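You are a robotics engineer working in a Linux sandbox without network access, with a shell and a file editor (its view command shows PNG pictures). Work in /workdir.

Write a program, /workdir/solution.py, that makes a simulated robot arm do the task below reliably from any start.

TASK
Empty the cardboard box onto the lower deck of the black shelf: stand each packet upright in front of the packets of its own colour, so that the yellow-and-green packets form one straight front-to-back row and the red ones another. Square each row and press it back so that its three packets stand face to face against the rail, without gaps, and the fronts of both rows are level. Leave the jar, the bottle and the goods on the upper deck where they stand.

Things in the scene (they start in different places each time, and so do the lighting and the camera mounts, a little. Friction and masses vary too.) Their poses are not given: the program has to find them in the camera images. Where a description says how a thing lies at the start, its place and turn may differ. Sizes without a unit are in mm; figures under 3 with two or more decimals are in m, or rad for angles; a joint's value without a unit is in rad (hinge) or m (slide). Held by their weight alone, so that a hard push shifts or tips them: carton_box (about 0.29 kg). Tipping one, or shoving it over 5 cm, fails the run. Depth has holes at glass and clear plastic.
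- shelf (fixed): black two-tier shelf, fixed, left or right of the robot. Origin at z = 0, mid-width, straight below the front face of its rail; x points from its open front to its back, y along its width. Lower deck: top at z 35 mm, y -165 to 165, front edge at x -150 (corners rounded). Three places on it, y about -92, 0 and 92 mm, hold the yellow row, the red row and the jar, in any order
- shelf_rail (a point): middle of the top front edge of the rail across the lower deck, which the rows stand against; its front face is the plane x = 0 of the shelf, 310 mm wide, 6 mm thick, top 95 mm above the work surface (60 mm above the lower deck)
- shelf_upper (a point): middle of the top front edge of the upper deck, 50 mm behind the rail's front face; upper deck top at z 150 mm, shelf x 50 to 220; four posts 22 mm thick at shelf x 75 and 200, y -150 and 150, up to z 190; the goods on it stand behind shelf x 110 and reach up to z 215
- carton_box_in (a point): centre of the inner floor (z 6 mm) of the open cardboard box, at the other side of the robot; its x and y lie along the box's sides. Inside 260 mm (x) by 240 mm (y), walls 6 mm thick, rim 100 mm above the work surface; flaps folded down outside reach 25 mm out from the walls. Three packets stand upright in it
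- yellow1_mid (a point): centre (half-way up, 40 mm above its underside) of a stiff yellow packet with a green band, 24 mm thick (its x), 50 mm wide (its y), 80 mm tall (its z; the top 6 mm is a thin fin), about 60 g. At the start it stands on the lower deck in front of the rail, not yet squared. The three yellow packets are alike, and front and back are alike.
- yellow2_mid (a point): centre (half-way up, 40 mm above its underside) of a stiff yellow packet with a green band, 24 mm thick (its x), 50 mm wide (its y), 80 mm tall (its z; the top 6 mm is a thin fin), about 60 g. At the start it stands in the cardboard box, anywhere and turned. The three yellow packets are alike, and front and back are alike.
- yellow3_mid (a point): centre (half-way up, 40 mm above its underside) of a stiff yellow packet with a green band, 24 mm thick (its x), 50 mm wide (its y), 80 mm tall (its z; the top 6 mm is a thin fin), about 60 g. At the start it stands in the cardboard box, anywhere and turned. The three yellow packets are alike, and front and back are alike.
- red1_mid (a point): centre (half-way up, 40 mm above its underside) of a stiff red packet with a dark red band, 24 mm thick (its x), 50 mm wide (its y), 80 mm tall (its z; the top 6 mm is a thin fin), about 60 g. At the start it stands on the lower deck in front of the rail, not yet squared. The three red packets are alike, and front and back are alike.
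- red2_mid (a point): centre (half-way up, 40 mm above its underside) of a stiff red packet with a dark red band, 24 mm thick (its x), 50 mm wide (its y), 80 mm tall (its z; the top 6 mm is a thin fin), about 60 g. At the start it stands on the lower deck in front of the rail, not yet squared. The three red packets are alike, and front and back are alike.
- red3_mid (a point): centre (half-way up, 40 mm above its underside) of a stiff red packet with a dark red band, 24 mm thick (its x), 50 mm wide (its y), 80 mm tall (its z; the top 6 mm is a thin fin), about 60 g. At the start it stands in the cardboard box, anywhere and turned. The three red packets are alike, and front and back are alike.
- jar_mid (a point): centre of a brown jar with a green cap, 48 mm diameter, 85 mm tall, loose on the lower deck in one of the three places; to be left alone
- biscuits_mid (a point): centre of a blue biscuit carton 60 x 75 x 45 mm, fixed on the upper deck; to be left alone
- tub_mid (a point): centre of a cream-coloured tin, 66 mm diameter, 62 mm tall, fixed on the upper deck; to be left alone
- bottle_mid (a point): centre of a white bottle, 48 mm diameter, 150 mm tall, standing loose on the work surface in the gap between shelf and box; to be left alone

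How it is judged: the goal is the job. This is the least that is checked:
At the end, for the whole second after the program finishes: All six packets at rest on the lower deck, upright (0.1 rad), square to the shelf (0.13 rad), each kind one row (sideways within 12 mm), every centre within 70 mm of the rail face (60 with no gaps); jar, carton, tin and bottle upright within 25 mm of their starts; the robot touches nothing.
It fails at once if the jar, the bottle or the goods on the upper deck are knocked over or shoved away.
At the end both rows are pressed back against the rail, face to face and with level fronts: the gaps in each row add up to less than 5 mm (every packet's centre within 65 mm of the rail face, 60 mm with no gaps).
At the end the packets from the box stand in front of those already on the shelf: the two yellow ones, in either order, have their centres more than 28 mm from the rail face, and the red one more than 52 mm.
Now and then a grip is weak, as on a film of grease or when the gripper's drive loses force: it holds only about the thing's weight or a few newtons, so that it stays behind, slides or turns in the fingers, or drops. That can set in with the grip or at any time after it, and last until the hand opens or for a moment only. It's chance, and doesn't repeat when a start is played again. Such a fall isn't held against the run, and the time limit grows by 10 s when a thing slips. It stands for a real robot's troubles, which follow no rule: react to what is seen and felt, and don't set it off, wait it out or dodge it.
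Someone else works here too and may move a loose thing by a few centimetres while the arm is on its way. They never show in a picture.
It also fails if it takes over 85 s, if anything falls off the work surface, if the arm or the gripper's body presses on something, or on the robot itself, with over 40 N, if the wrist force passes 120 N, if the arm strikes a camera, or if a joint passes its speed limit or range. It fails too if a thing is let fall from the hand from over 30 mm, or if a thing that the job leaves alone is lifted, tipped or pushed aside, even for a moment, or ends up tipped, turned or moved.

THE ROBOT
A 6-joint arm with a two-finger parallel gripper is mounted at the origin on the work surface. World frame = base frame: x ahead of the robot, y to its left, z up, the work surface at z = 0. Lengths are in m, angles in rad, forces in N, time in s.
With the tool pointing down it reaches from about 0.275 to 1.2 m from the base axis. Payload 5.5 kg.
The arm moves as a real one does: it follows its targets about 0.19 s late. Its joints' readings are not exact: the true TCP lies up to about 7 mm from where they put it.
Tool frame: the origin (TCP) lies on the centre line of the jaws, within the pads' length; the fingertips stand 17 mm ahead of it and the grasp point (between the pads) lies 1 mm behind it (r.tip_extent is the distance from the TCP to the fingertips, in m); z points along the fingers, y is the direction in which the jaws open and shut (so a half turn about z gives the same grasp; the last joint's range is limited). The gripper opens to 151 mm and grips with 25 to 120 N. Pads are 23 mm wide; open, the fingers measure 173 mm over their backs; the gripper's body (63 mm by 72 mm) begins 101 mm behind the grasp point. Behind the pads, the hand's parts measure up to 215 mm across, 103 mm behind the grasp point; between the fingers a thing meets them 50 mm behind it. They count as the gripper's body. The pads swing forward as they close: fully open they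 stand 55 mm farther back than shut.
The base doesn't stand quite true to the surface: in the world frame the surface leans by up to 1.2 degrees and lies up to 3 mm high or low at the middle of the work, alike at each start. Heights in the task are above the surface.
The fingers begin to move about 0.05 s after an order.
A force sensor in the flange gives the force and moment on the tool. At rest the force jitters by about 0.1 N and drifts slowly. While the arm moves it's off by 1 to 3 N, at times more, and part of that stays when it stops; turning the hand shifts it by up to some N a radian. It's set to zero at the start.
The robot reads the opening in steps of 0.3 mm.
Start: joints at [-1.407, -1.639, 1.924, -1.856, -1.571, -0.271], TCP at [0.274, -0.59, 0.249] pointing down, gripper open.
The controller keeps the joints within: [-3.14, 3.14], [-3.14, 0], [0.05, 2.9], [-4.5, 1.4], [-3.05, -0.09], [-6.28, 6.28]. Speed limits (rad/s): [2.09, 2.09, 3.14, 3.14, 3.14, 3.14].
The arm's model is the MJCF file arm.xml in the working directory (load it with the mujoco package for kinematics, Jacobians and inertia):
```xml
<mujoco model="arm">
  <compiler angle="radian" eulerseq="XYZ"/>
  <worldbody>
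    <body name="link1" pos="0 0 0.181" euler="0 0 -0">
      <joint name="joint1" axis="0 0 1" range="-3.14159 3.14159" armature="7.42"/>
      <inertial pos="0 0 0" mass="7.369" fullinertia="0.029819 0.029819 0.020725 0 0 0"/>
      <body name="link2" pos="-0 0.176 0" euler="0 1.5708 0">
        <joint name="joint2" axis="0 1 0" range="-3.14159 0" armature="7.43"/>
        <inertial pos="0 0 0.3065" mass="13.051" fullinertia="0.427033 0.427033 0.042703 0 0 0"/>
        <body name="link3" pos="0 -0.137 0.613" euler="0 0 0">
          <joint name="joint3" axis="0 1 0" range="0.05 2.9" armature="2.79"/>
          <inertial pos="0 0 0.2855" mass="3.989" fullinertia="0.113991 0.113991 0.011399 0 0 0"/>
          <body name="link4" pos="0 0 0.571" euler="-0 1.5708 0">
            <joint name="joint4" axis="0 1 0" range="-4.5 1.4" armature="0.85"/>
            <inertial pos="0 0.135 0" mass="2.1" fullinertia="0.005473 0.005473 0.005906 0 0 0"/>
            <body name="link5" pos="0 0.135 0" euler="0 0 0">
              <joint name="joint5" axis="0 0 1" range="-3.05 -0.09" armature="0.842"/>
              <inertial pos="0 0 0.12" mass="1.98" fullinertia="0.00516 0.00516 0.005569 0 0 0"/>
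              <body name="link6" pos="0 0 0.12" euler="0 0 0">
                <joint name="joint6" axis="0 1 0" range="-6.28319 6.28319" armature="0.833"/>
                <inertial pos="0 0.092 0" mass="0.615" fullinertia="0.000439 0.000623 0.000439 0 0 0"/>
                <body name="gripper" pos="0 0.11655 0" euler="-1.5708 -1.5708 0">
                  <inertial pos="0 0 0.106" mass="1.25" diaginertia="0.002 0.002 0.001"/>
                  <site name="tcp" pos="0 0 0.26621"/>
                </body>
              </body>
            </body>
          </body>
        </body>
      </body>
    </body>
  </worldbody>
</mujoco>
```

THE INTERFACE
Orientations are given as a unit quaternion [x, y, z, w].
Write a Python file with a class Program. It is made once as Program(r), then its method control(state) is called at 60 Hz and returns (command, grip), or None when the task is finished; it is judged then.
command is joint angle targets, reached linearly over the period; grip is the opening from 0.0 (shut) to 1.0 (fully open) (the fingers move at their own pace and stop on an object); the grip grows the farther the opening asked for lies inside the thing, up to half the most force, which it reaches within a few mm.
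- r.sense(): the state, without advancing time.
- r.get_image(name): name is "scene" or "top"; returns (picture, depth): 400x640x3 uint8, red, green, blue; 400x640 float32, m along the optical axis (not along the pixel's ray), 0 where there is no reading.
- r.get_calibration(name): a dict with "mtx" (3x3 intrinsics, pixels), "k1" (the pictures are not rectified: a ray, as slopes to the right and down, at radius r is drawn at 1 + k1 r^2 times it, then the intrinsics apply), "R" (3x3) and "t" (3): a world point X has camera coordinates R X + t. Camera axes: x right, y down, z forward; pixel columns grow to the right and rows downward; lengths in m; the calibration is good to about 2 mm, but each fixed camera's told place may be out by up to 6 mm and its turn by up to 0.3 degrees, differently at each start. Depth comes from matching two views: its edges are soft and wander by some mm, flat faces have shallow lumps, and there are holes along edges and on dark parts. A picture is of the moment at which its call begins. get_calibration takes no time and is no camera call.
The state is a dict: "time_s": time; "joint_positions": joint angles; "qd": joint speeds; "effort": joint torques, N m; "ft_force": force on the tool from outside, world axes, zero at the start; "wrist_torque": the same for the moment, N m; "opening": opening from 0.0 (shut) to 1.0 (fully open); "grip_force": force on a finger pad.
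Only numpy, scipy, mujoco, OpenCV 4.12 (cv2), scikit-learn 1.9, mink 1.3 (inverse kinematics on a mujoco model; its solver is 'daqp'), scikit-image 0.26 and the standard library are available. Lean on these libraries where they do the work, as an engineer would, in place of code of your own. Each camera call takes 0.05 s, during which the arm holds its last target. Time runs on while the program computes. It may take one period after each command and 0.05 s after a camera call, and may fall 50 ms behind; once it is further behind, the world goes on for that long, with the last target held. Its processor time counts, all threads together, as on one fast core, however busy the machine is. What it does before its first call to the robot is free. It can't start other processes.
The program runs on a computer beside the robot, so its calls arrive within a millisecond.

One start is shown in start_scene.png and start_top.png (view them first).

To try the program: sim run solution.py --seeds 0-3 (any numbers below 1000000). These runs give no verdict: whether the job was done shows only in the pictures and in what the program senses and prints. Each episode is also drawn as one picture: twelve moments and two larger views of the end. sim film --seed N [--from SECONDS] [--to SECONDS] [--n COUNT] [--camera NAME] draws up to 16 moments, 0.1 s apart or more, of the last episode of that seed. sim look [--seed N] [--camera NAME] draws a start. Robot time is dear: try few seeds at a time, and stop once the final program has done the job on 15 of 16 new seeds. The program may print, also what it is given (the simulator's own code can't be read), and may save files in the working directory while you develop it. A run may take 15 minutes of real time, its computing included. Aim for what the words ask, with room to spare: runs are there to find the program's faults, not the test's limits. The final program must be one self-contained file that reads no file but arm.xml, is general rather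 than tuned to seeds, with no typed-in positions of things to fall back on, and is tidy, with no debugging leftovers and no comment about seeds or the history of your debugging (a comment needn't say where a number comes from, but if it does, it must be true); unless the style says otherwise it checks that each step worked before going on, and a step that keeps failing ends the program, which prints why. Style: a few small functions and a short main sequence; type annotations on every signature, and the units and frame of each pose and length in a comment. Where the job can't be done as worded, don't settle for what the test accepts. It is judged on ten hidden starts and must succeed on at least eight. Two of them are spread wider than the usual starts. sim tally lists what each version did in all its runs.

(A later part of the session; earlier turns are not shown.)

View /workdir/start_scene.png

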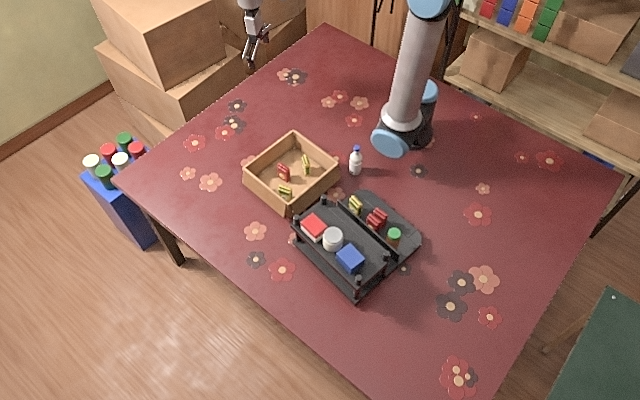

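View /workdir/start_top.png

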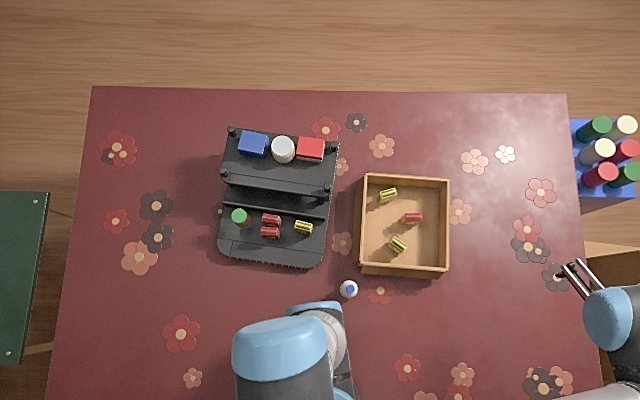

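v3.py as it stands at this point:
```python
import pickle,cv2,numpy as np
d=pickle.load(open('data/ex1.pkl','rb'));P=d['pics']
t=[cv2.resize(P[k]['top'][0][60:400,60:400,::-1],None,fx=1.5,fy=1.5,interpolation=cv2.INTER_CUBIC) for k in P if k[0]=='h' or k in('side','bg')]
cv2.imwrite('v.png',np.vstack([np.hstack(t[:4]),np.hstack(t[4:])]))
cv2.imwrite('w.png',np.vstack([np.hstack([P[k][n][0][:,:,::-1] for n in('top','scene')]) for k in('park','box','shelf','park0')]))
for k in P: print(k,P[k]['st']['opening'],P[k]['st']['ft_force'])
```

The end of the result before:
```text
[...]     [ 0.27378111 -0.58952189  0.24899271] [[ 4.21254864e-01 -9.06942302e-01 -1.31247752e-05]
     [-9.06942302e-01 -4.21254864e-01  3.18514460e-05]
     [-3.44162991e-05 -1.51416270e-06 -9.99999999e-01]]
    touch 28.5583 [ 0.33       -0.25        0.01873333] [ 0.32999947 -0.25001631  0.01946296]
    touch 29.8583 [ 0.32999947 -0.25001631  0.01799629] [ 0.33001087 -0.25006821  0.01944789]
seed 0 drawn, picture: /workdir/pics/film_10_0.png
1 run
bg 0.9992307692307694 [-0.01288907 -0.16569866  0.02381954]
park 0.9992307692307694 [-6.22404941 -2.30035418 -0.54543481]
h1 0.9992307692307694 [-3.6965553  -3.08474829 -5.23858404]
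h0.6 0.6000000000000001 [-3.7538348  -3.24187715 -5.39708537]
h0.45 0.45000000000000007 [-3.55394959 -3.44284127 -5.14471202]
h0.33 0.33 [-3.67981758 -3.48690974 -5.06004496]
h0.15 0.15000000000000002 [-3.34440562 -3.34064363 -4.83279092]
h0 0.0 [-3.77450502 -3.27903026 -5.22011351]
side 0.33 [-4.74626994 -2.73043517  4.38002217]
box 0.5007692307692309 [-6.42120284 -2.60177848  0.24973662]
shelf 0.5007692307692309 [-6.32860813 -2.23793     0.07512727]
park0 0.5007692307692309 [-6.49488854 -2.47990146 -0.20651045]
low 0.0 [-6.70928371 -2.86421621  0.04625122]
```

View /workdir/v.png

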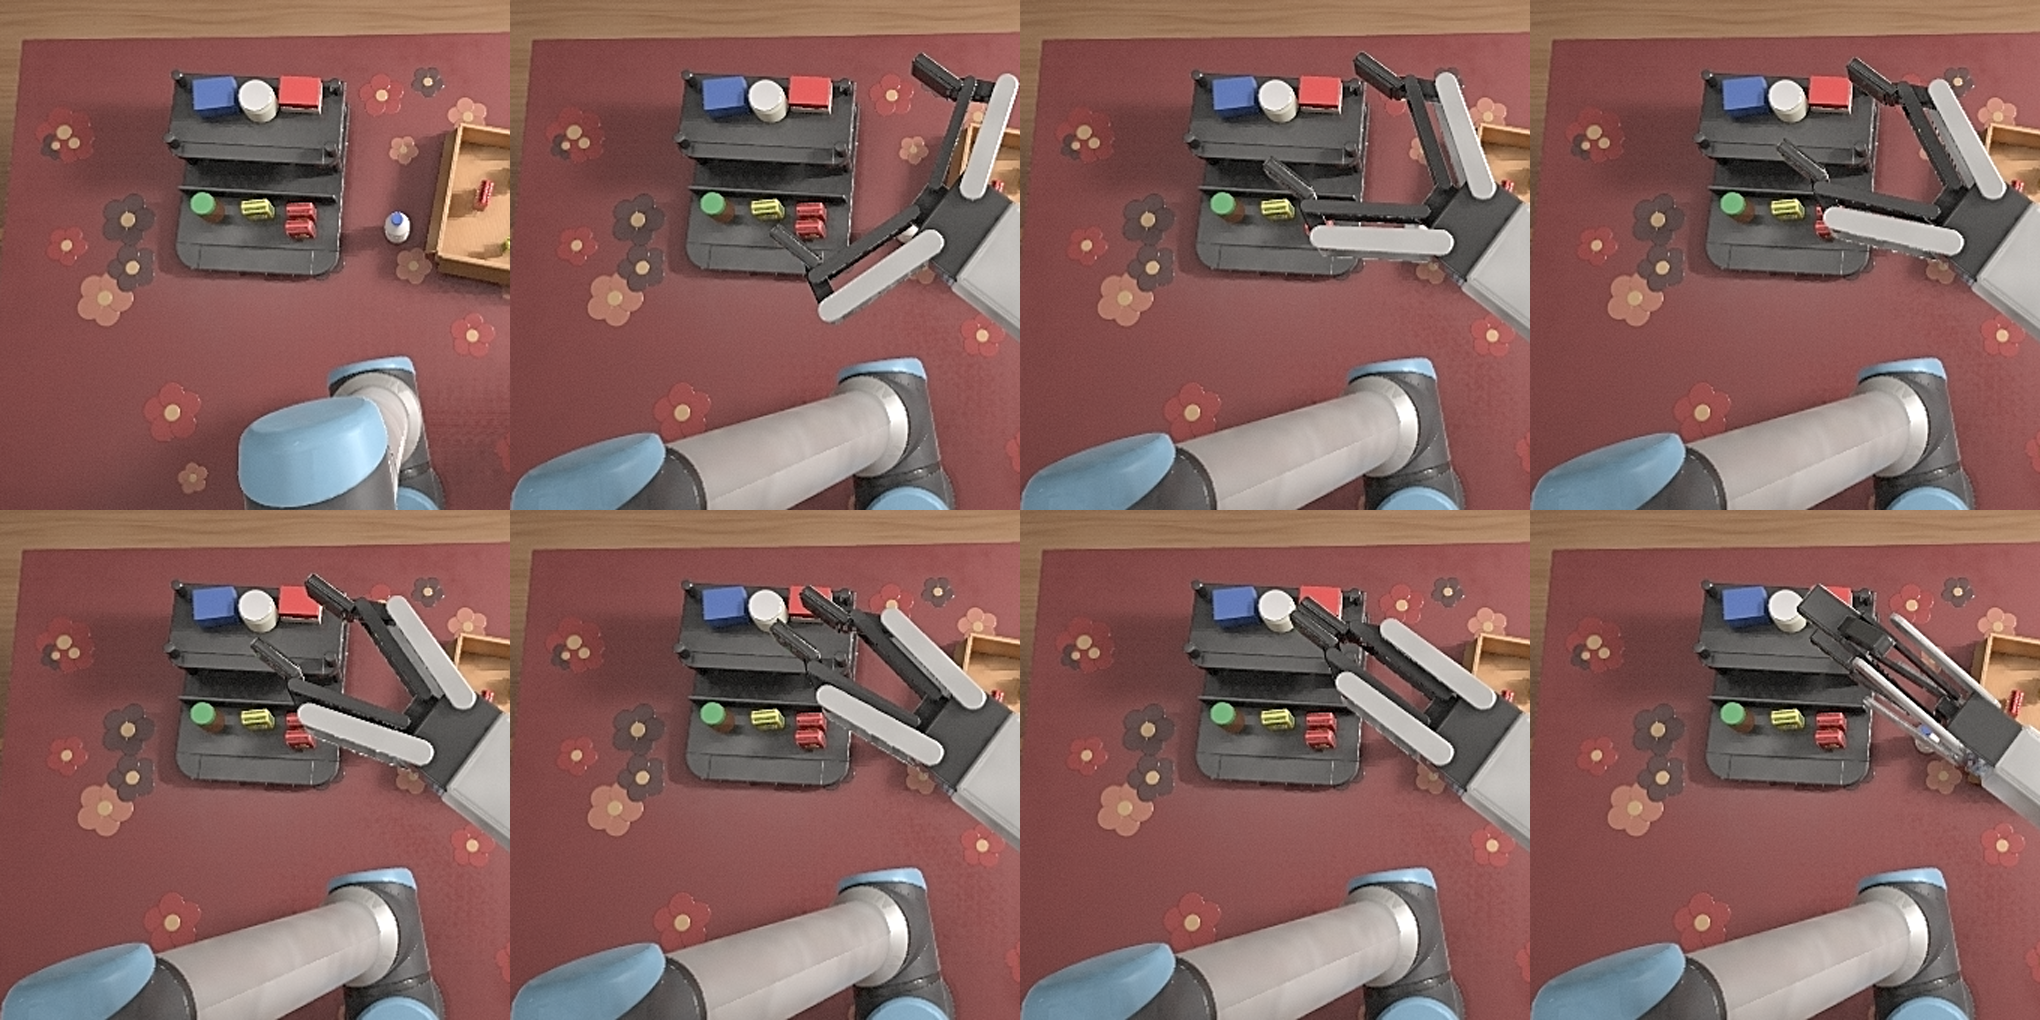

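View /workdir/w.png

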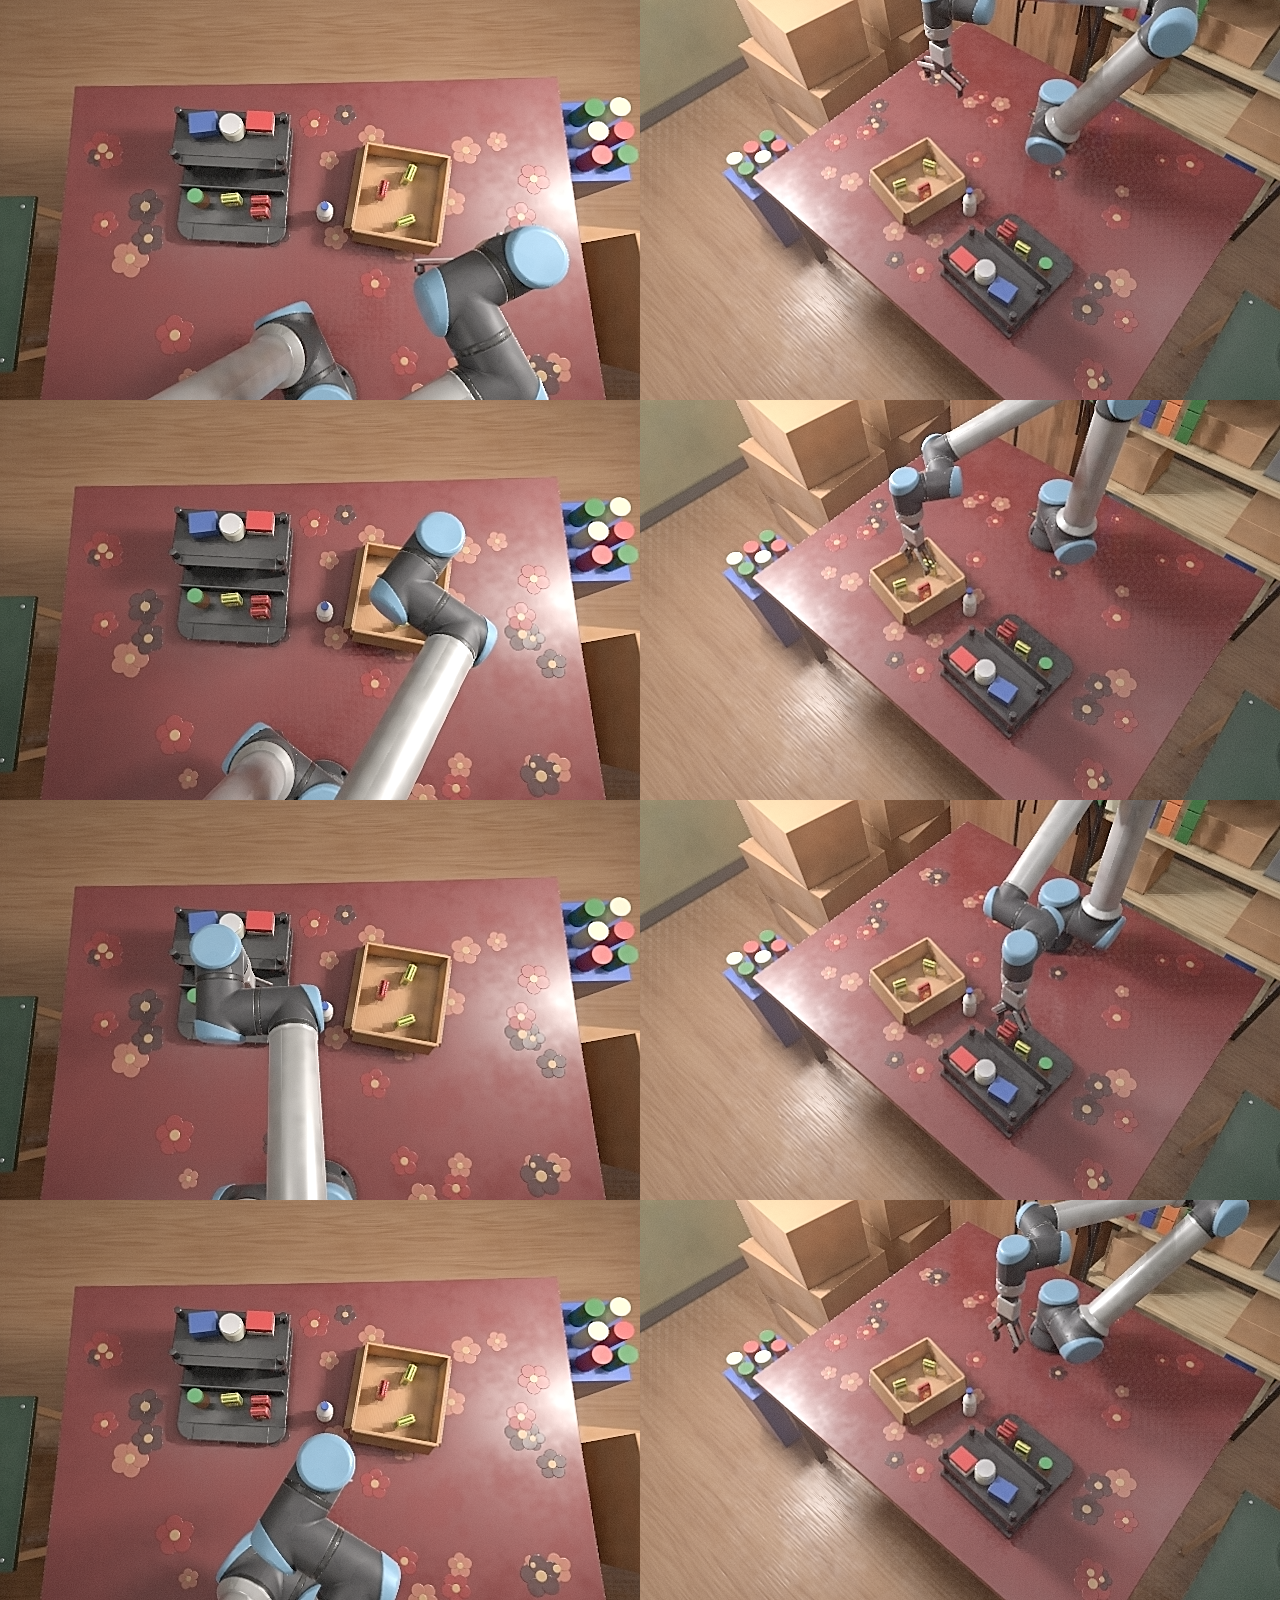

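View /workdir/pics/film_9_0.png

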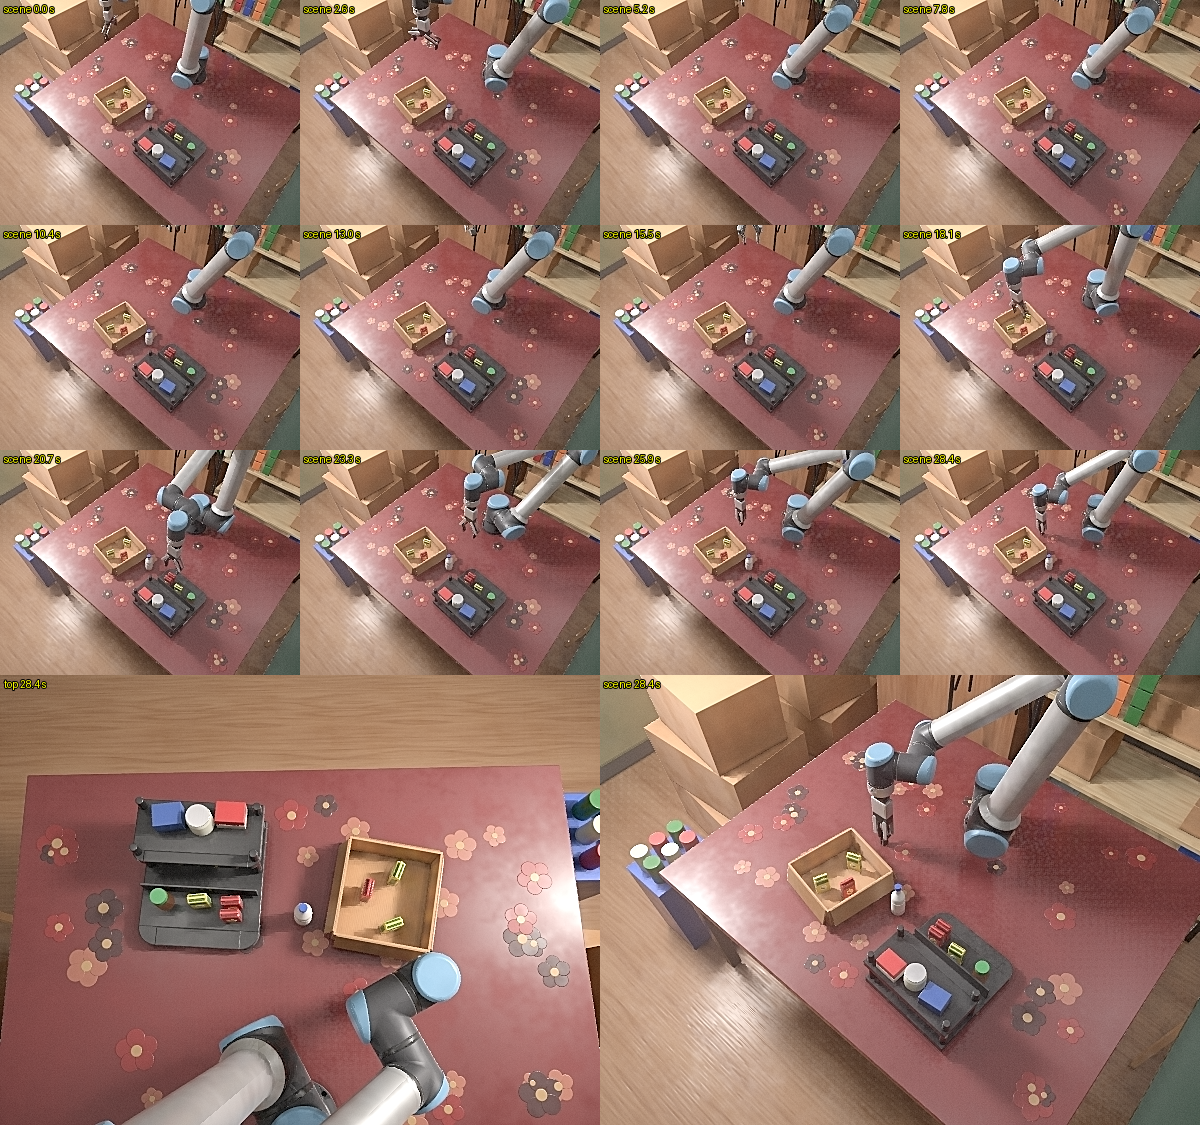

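```bash
cd /workdir; cat > v4.py <<'E'
import pickle,cv2,numpy as np
np.set_printoptions(precision=2,suppress=True,linewidth=160)
d=pickle.load(open('data/ex1.pkl','rb'));P=d['pics'];c=d['cal']['top']
def proj(X):
    Y=X@c['R'].T+c['t'];n=Y[...,:2]/Y[...,2:];n=n*(1+c['k1']*(n**2).sum(-1,keepdims=True));return n*c['mtx'][0,0]+c['mtx'][:2,2]
t=[]
for k in ('h1','h0.6','h0.45','h0.33','h0','side'):
    p,R=P[k]['pose'];a,b=np.meshgrid(np.arange(-110,110,1/3),np.arange(-170,40,1/3))
    X=p+(a[...,None]*R[:,0 if k=='side' else 1]+b[...,None]*R[:,2])/1000
    uv=proj(X).astype('f4');im=cv2.remap(P[k]['top'][0][:,:,::-1],uv[...,0],uv[...,1],cv2.INTER_CUBIC).copy()
    im=(255*(im/255)**.7).astype('uint8')
    for x in range(-100,101,20): cv2.line(im,((x+110)*3,0),((x+110)*3,700),(0,255,0) if x else (0,255,255),1);cv2.putText(im,str(x),((x+110)*3,12),0,.4,(255,255,255))
    for x in range(-160,40,20): cv2.line(im,(0,(x+170)*3),(700,(x+170)*3),(0,255,0) if x else (0,255,255),1);cv2.putText(im,str(x),(0,(x+170)*3),0,.4,(255,255,255))
    t.append(im)
cv2.imwrite('v.png',np.vstack([np.hstack(t[:3]),np.hstack(t[3:])]))
L=d['log'];T=np.array([l[0]['time_s'] for l in L]);F=np.array([l[0]['ft_force'] for l in L]);C=np.array([l[2] for l in L]);A=np.array([l[3] for l in L]);O=np.array([l[0]['opening'] for l in L]);G=np.array([l[4] for l in L])
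for i in np.where((T>28.4)&(T<28.95)|(T>29.8)&(T<30.2))[0]: print(round(T[i],3),C[i,2]*1e3,round(A[i,2]*1e3,2),F[i])
print('move');
for i in np.where((T>18.4)&(T<22.4))[0][::4]: print(round(T[i],3),C[i]*1e3,A[i]*1e3,F[i])
i=np.where((G[1:]==0)&(G[:-1]==.5))[0][0];print(O[i:i+50])
i=np.where((G[1:]==.6)&(G[:-1]==1))[0][0];print(O[i:i+50])
E
python v4.py; python -c "import matplotlib" ; MUJOCO_GL=egl python -c "
import mujoco;m=mujoco.MjModel.from_xml_path('arm.xml');mujoco.Renderer(m)" 2>&1 | tail -1;MUJOCO_GL=osmesa python -c "
import mujoco;m=mujoco.MjModel.from_xml_path('arm.xml');mujoco.Renderer(m)" 2>&1 | tail -1
```

View /workdir/v.png

```text
28.408 19.266666666666683 20.03 [-6.57 -2.53  0.35]
28.425 19.200000000000017 19.97 [-6.69 -2.45  0.35]
28.442 19.13333333333335 19.92 [-6.65 -2.48  0.18]
28.458 19.066666666666684 19.87 [-6.74 -2.19 -0.09]
28.475 19.000000000000018 19.78 [-6.7  -2.77  0.23]
28.492 18.93333333333335 19.73 [-6.44 -2.62  0.05]
28.508 18.866666666666685 19.65 [-6.56 -2.58  0.16]
28.525 18.80000000000002 19.58 [-6.59 -2.57  0.31]
28.542 18.733333333333352 19.51 [-6.52 -2.56  1.73]
28.558 21.462960424346978 19.46 [-7.56 -2.26  3.64]
28.575 21.462960424346978 19.44 [-7.42 -1.46  5.6 ]
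28.592 21.462960424346978 19.42 [-8.82 -0.33  7.74]
28.608 21.462960424346978 19.4 [-9.5   0.7  10.41]
28.625 21.462960424346978 19.43 [-8.81  0.8   8.15]
28.642 21.462960424346978 19.52 [-7.29 -0.88  2.36]
28.658 21.462960424346978 19.61 [-6.14 -2.3  -0.13]
28.675 21.462960424346978 19.77 [-6.31 -2.22  0.05]
28.692 21.462960424346978 19.93 [-6.45 -2.15 -0.05]
28.708 21.462960424346978 20.14 [-6.37 -2.01 -0.08]
28.725 21.462960424346978 20.31 [-6.5 -2.1  0.2]
28.742 21.462960424346978 20.48 [-6.78 -2.11  0.17]
28.758 21.462960424346978 20.65 [-6.47 -2.    0.3 ]
28.775 21.462960424346978 20.79 [-6.68 -1.83  0.05]
28.792 21.462960424346978 20.88 [-6.54 -2.08  0.16]
28.808 21.462960424346978 20.98 [-6.57 -1.89  0.21]
28.825 21.462960424346978 21.05 [-7.07 -2.09 -0.19]
28.842 21.462960424346978 21.16 [-6.67 -1.81 -0.21]
28.858 21.462960424346978 21.18 [-6.63 -1.81 -0.02]
28.875 21.462960424346978 21.23 [-6.86 -2.15 -0.21]
28.892 21.462960424346978 21.29 [-6.55 -2.25  0.02]
28.908 21.462960424346978 21.32 [-6.84 -2.02  0.  ]
28.925 21.462960424346978 21.33 [-6.7  -2.27  0.06]
28.942 21.462960424346978 21.35 [-6.53 -2.1   0.15]
29.808 18.262960424346996 19.79 [-6.63 -1.63  0.07]
29.825 18.129627091013663 19.67 [-6.56 -1.78  0.16]
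29.842 17.99629375768033 19.54 [-6.66 -2.27  0.76]
29.858 21.447885274958224 19.45 [-7.81 -1.33  6.42]
29.875 21.447885274958224 19.37 [-10.14   1.17  11.38]
29.892 21.447885274958224 19.33 [-12.25   4.48  18.75]
29.908 21.447885274958224 19.29 [-14.37   8.25  27.06]
29.925 21.447885274958224 19.33 [-13.63   7.87  23.89]
29.942 21.447885274958224 19.42 [-10.24   3.45  10.9 ]
29.958 21.447885274958224 19.51 [-7.7   0.11  2.16]
29.975 21.447885274958224 19.63 [-6.74 -1.45 -0.31]
29.992 21.447885274958224 19.82 [-6.67 -1.65 -0.35]
30.008 21.447885274958224 19.99 [-6.46 -2.09 -0.14]
30.025 21.447885274958224 20.16 [-6.66 -2.08  0.14]
30.042 21.447885274958224 20.36 [-6.67 -2.65  0.12]
30.058 21.447885274958224 20.49 [-6.49 -2.45  0.22]
30.075 21.447885274958224 20.65 [-6.37 -2.57  0.17]
30.092 21.447885274958224 20.78 [-6.45 -2.66  0.01]
30.108 21.447885274958224 20.89 [-6.66 -2.8  -0.  ]
30.125 21.447885274958224 20.98 [-6.67 -2.18  0.24]
30.142 21.447885274958224 21.08 [-6.52 -2.34  0.27]
30.158 21.447885274958224 21.13 [-6.41 -2.3   0.14]
30.175 21.447885274958224 21.22 [-6.27 -2.29  0.16]
30.192 21.447885274958224 21.25 [-6.54 -2.41  0.16]
move
18.417 [ 570. -220.  160.] [ 569.83 -220.19  161.19] [-6.89 -2.61  0.02]
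18.483 [ 570. -220.  160.] [ 569.91 -220.09  160.56] [-6.54 -2.81  0.05]
18.55 [ 570. -220.  160.] [ 569.97 -220.03  160.26] [-6.5  -2.46  0.55]
18.717 [ 570.   -220.    160.13] [ 569.99 -220.01  160.04] [-6.71 -2.53  0.4 ]
18.783 [ 570.   -220.    162.84] [ 569.98 -219.99  160.02] [-6.68 -2.34  0.31]
18.85 [ 570.  -220.   170.8] [ 569.91 -219.95  160.26] [-6.62 -2.64 -0.35]
18.917 [ 570.   -220.    183.87] [ 569.82 -219.86  161.98] [-6.18 -2.52 -1.35]
18.983 [ 570. -220.  200.] [ 569.7  -219.79  166.82] [-6.74 -2.66 -2.6 ]
19.05 [ 570.   -220.    216.13] [ 569.72 -219.81  175.75] [-6.53 -2.83 -2.01]
19.117 [ 570.  -220.   229.2] [ 569.91 -219.96  188.14] [-7.43 -2.61 -0.28]
19.183 [ 570.   -220.    237.16] [ 570.16 -220.13  202.21] [-7.77 -2.93  0.47]
19.25 [ 570.   -220.    239.87] [ 570.39 -220.28  215.74] [-7.54 -2.51  0.95]
19.317 [ 570.   -219.91  240.  ] [ 570.51 -220.36  226.45] [-6.99 -3.06  1.13]
19.383 [ 569.9  -217.86  240.  ] [ 570.49 -220.36  233.28] [-6.82 -2.41  0.68]
19.45 [ 569.57 -210.96  240.  ] [ 570.35 -220.05  236.86] [-6.79 -2.6   0.64]
19.517 [ 568.93 -197.43  240.  ] [ 570.12 -218.48  238.51] [-6.32 -3.73  0.58]
19.583 [ 567.93 -176.52  240.  ] [ 569.86 -213.92  239.29] [-5.98 -4.33 -0.32]
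19.65 [ 566.59 -148.39  240.  ] [ 569.44 -204.63  239.63] [-6.67 -4.54  0.4 ]
19.717 [ 564.95 -113.88  240.  ] [ 568.92 -189.29  239.81] [-7.51 -5.7  -0.06]
19.783 [563.07 -74.42 240.  ] [ 568.21 -167.32  239.87] [-6.45 -5.63 -0.46]
19.85 [561.04 -31.83 240.  ] [ 567.42 -138.97  240.  ] [-7.4  -6.24 -1.27]
19.917 [558.96  11.83 240.  ] [ 566.43 -104.99  240.04] [-6.89 -5.67  0.14]
19.983 [556.93  54.42 240.  ] [565.33 -66.79 240.22] [-6.16 -4.8  -0.12]
20.05 [555.05  93.88 240.  ] [563.83 -25.97 240.16] [-6.86 -4.37 -1.7 ]
20.117 [553.41 128.39 240.  ] [562.13  15.4  240.16] [-5.66 -2.79 -0.41]
20.183 [552.07 156.52 240.  ] [560.15  55.51 240.13] [-6.87 -2.08  0.16]
20.25 [551.07 177.43 240.  ] [558.09  92.46 240.09] [-6.97 -0.85 -0.32]
20.317 [550.43 190.96 240.  ] [556.03 124.71 240.14] [-5.81  0.13 -0.27]
20.383 [550.1  197.86 240.  ] [554.13 151.07 240.12] [-6.18  0.06 -0.12]
20.45 [550.   199.91 240.  ] [552.58 170.92 240.11] [-7.42  0.77 -0.51]
20.517 [550.   200.   239.87] [551.42 184.26 240.11] [-7.63 -0.57  0.27]
20.583 [550.   200.   237.16] [550.71 192.11 240.03] [-6.32 -0.84  0.08]
20.65 [550.  200.  229.2] [550.4  196.2  239.77] [-6.33 -2.04  0.18]
20.717 [550.   200.   216.13] [550.35 198.21 238.01] [-6.6  -2.22  1.03]
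20.783 [550. 200. 200.] [550.48 199.19 233.13] [-7.63 -2.72  1.87]
20.85 [550.   200.   183.87] [550.59 199.64 224.11] [-6.48 -2.68  2.42]
20.917 [550.  200.  170.8] [550.67 199.87 211.7 ] [-7.28 -2.81 -0.08]
20.983 [550.   200.   162.84] [550.59 199.94 197.59] [-6.78 -3.65 -0.08]
21.05 [550.   200.   160.13] [550.31 199.98 184.09] [-7.46 -2.59 -1.04]
21.117 [550. 200. 160.] [549.97 199.97 173.42] [-6.14 -2.09 -1.78]
21.183 [550. 200. 160.] [549.81 199.97 166.76] [-6.84 -2.39 -1.01]
21.25 [550. 200. 160.] [549.74 199.97 163.13] [-6.22 -2.53 -0.49]
21.317 [550. 200. 160.] [549.83 199.98 161.47] [-7.11 -1.66 -0.74]
21.383 [550. 200. 160.] [549.9  200.01 160.67] [-6.8  -2.16  0.04]
21.45 [550. 200. 160.] [549.95 200.01 160.33] [-6.46 -2.1   0.08]
21.617 [550.   200.   160.13] [549.98 200.   160.04] [-6.6  -1.99 -0.12]
21.683 [550.   200.   162.84] [550.   200.01 160.02] [-6.45 -2.   -0.4 ]
21.75 [550.  200.  170.8] [549.9  199.99 160.26] [-6.5  -1.29 -0.82]
21.817 [550.   200.   183.87] [549.78 200.01 161.99] [-5.88 -1.95 -1.33]
21.883 [550. 200. 200.] [549.63 200.   166.86] [-6.54 -2.58 -1.45]
21.95 [550.   200.   216.13] [549.68 199.96 175.73] [-6.7  -1.98 -2.07]
22.017 [550.  200.  229.2] [549.9  199.97 188.13] [-6.37 -2.17 -1.44]
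22.083 [550.   200.   237.16] [550.22 200.   202.23] [-6.08 -3.05  0.33]
22.15 [550.   200.   239.87] [550.51 200.03 215.72] [-6.62 -2.12  0.31]
22.217 [549.95 199.96 240.  ] [550.64 200.03 226.44] [-6.54 -2.5   1.43]
22.283 [548.88 198.98 240.  ] [550.61 200.03 233.27] [-6.63 -2.23  1.04]
22.35 [545.27 195.7  240.  ] [550.34 199.86 236.84] [-6.45 -1.61  0.37]
[0.5  0.5  0.5  0.5  0.5  0.49 0.48 0.46 0.44 0.42 0.41 0.39 0.37 0.35 0.33 0.32 0.3  0.28 0.26 0.25 0.23 0.21 0.19 0.18 0.16 0.14 0.12 0.1  0.09 0.07 0.05
 0.03 0.02 0.   0.   0.   0.   0.   0.   0.   0.   0.   0.   0.   0.   0.   0.   0.   0.   0.  ]
[1.   1.   1.   1.   1.   0.99 0.98 0.97 0.96 0.95 0.93 0.92 0.9  0.89 0.87 0.86 0.84 0.82 0.81 0.79 0.77 0.75 0.73 0.71 0.69 0.66 0.64 0.62 0.6  0.6  0.6
 0.6  0.6  0.6  0.6  0.6  0.6  0.6  0.6  0.6  0.6  0.6  0.6  0.6  0.6  0.6  0.6  0.6  0.6  0.6 ]
AttributeError: 'NoneType' object has no attribute 'eglQueryString'
AttributeError: 'NoneType' object has no attribute 'glGetError'
Traceback (most recent call last):
  File "<string>", line 1, in <module>
    import matplotlib
ModuleNotFoundError: No module named 'matplotlib'
```

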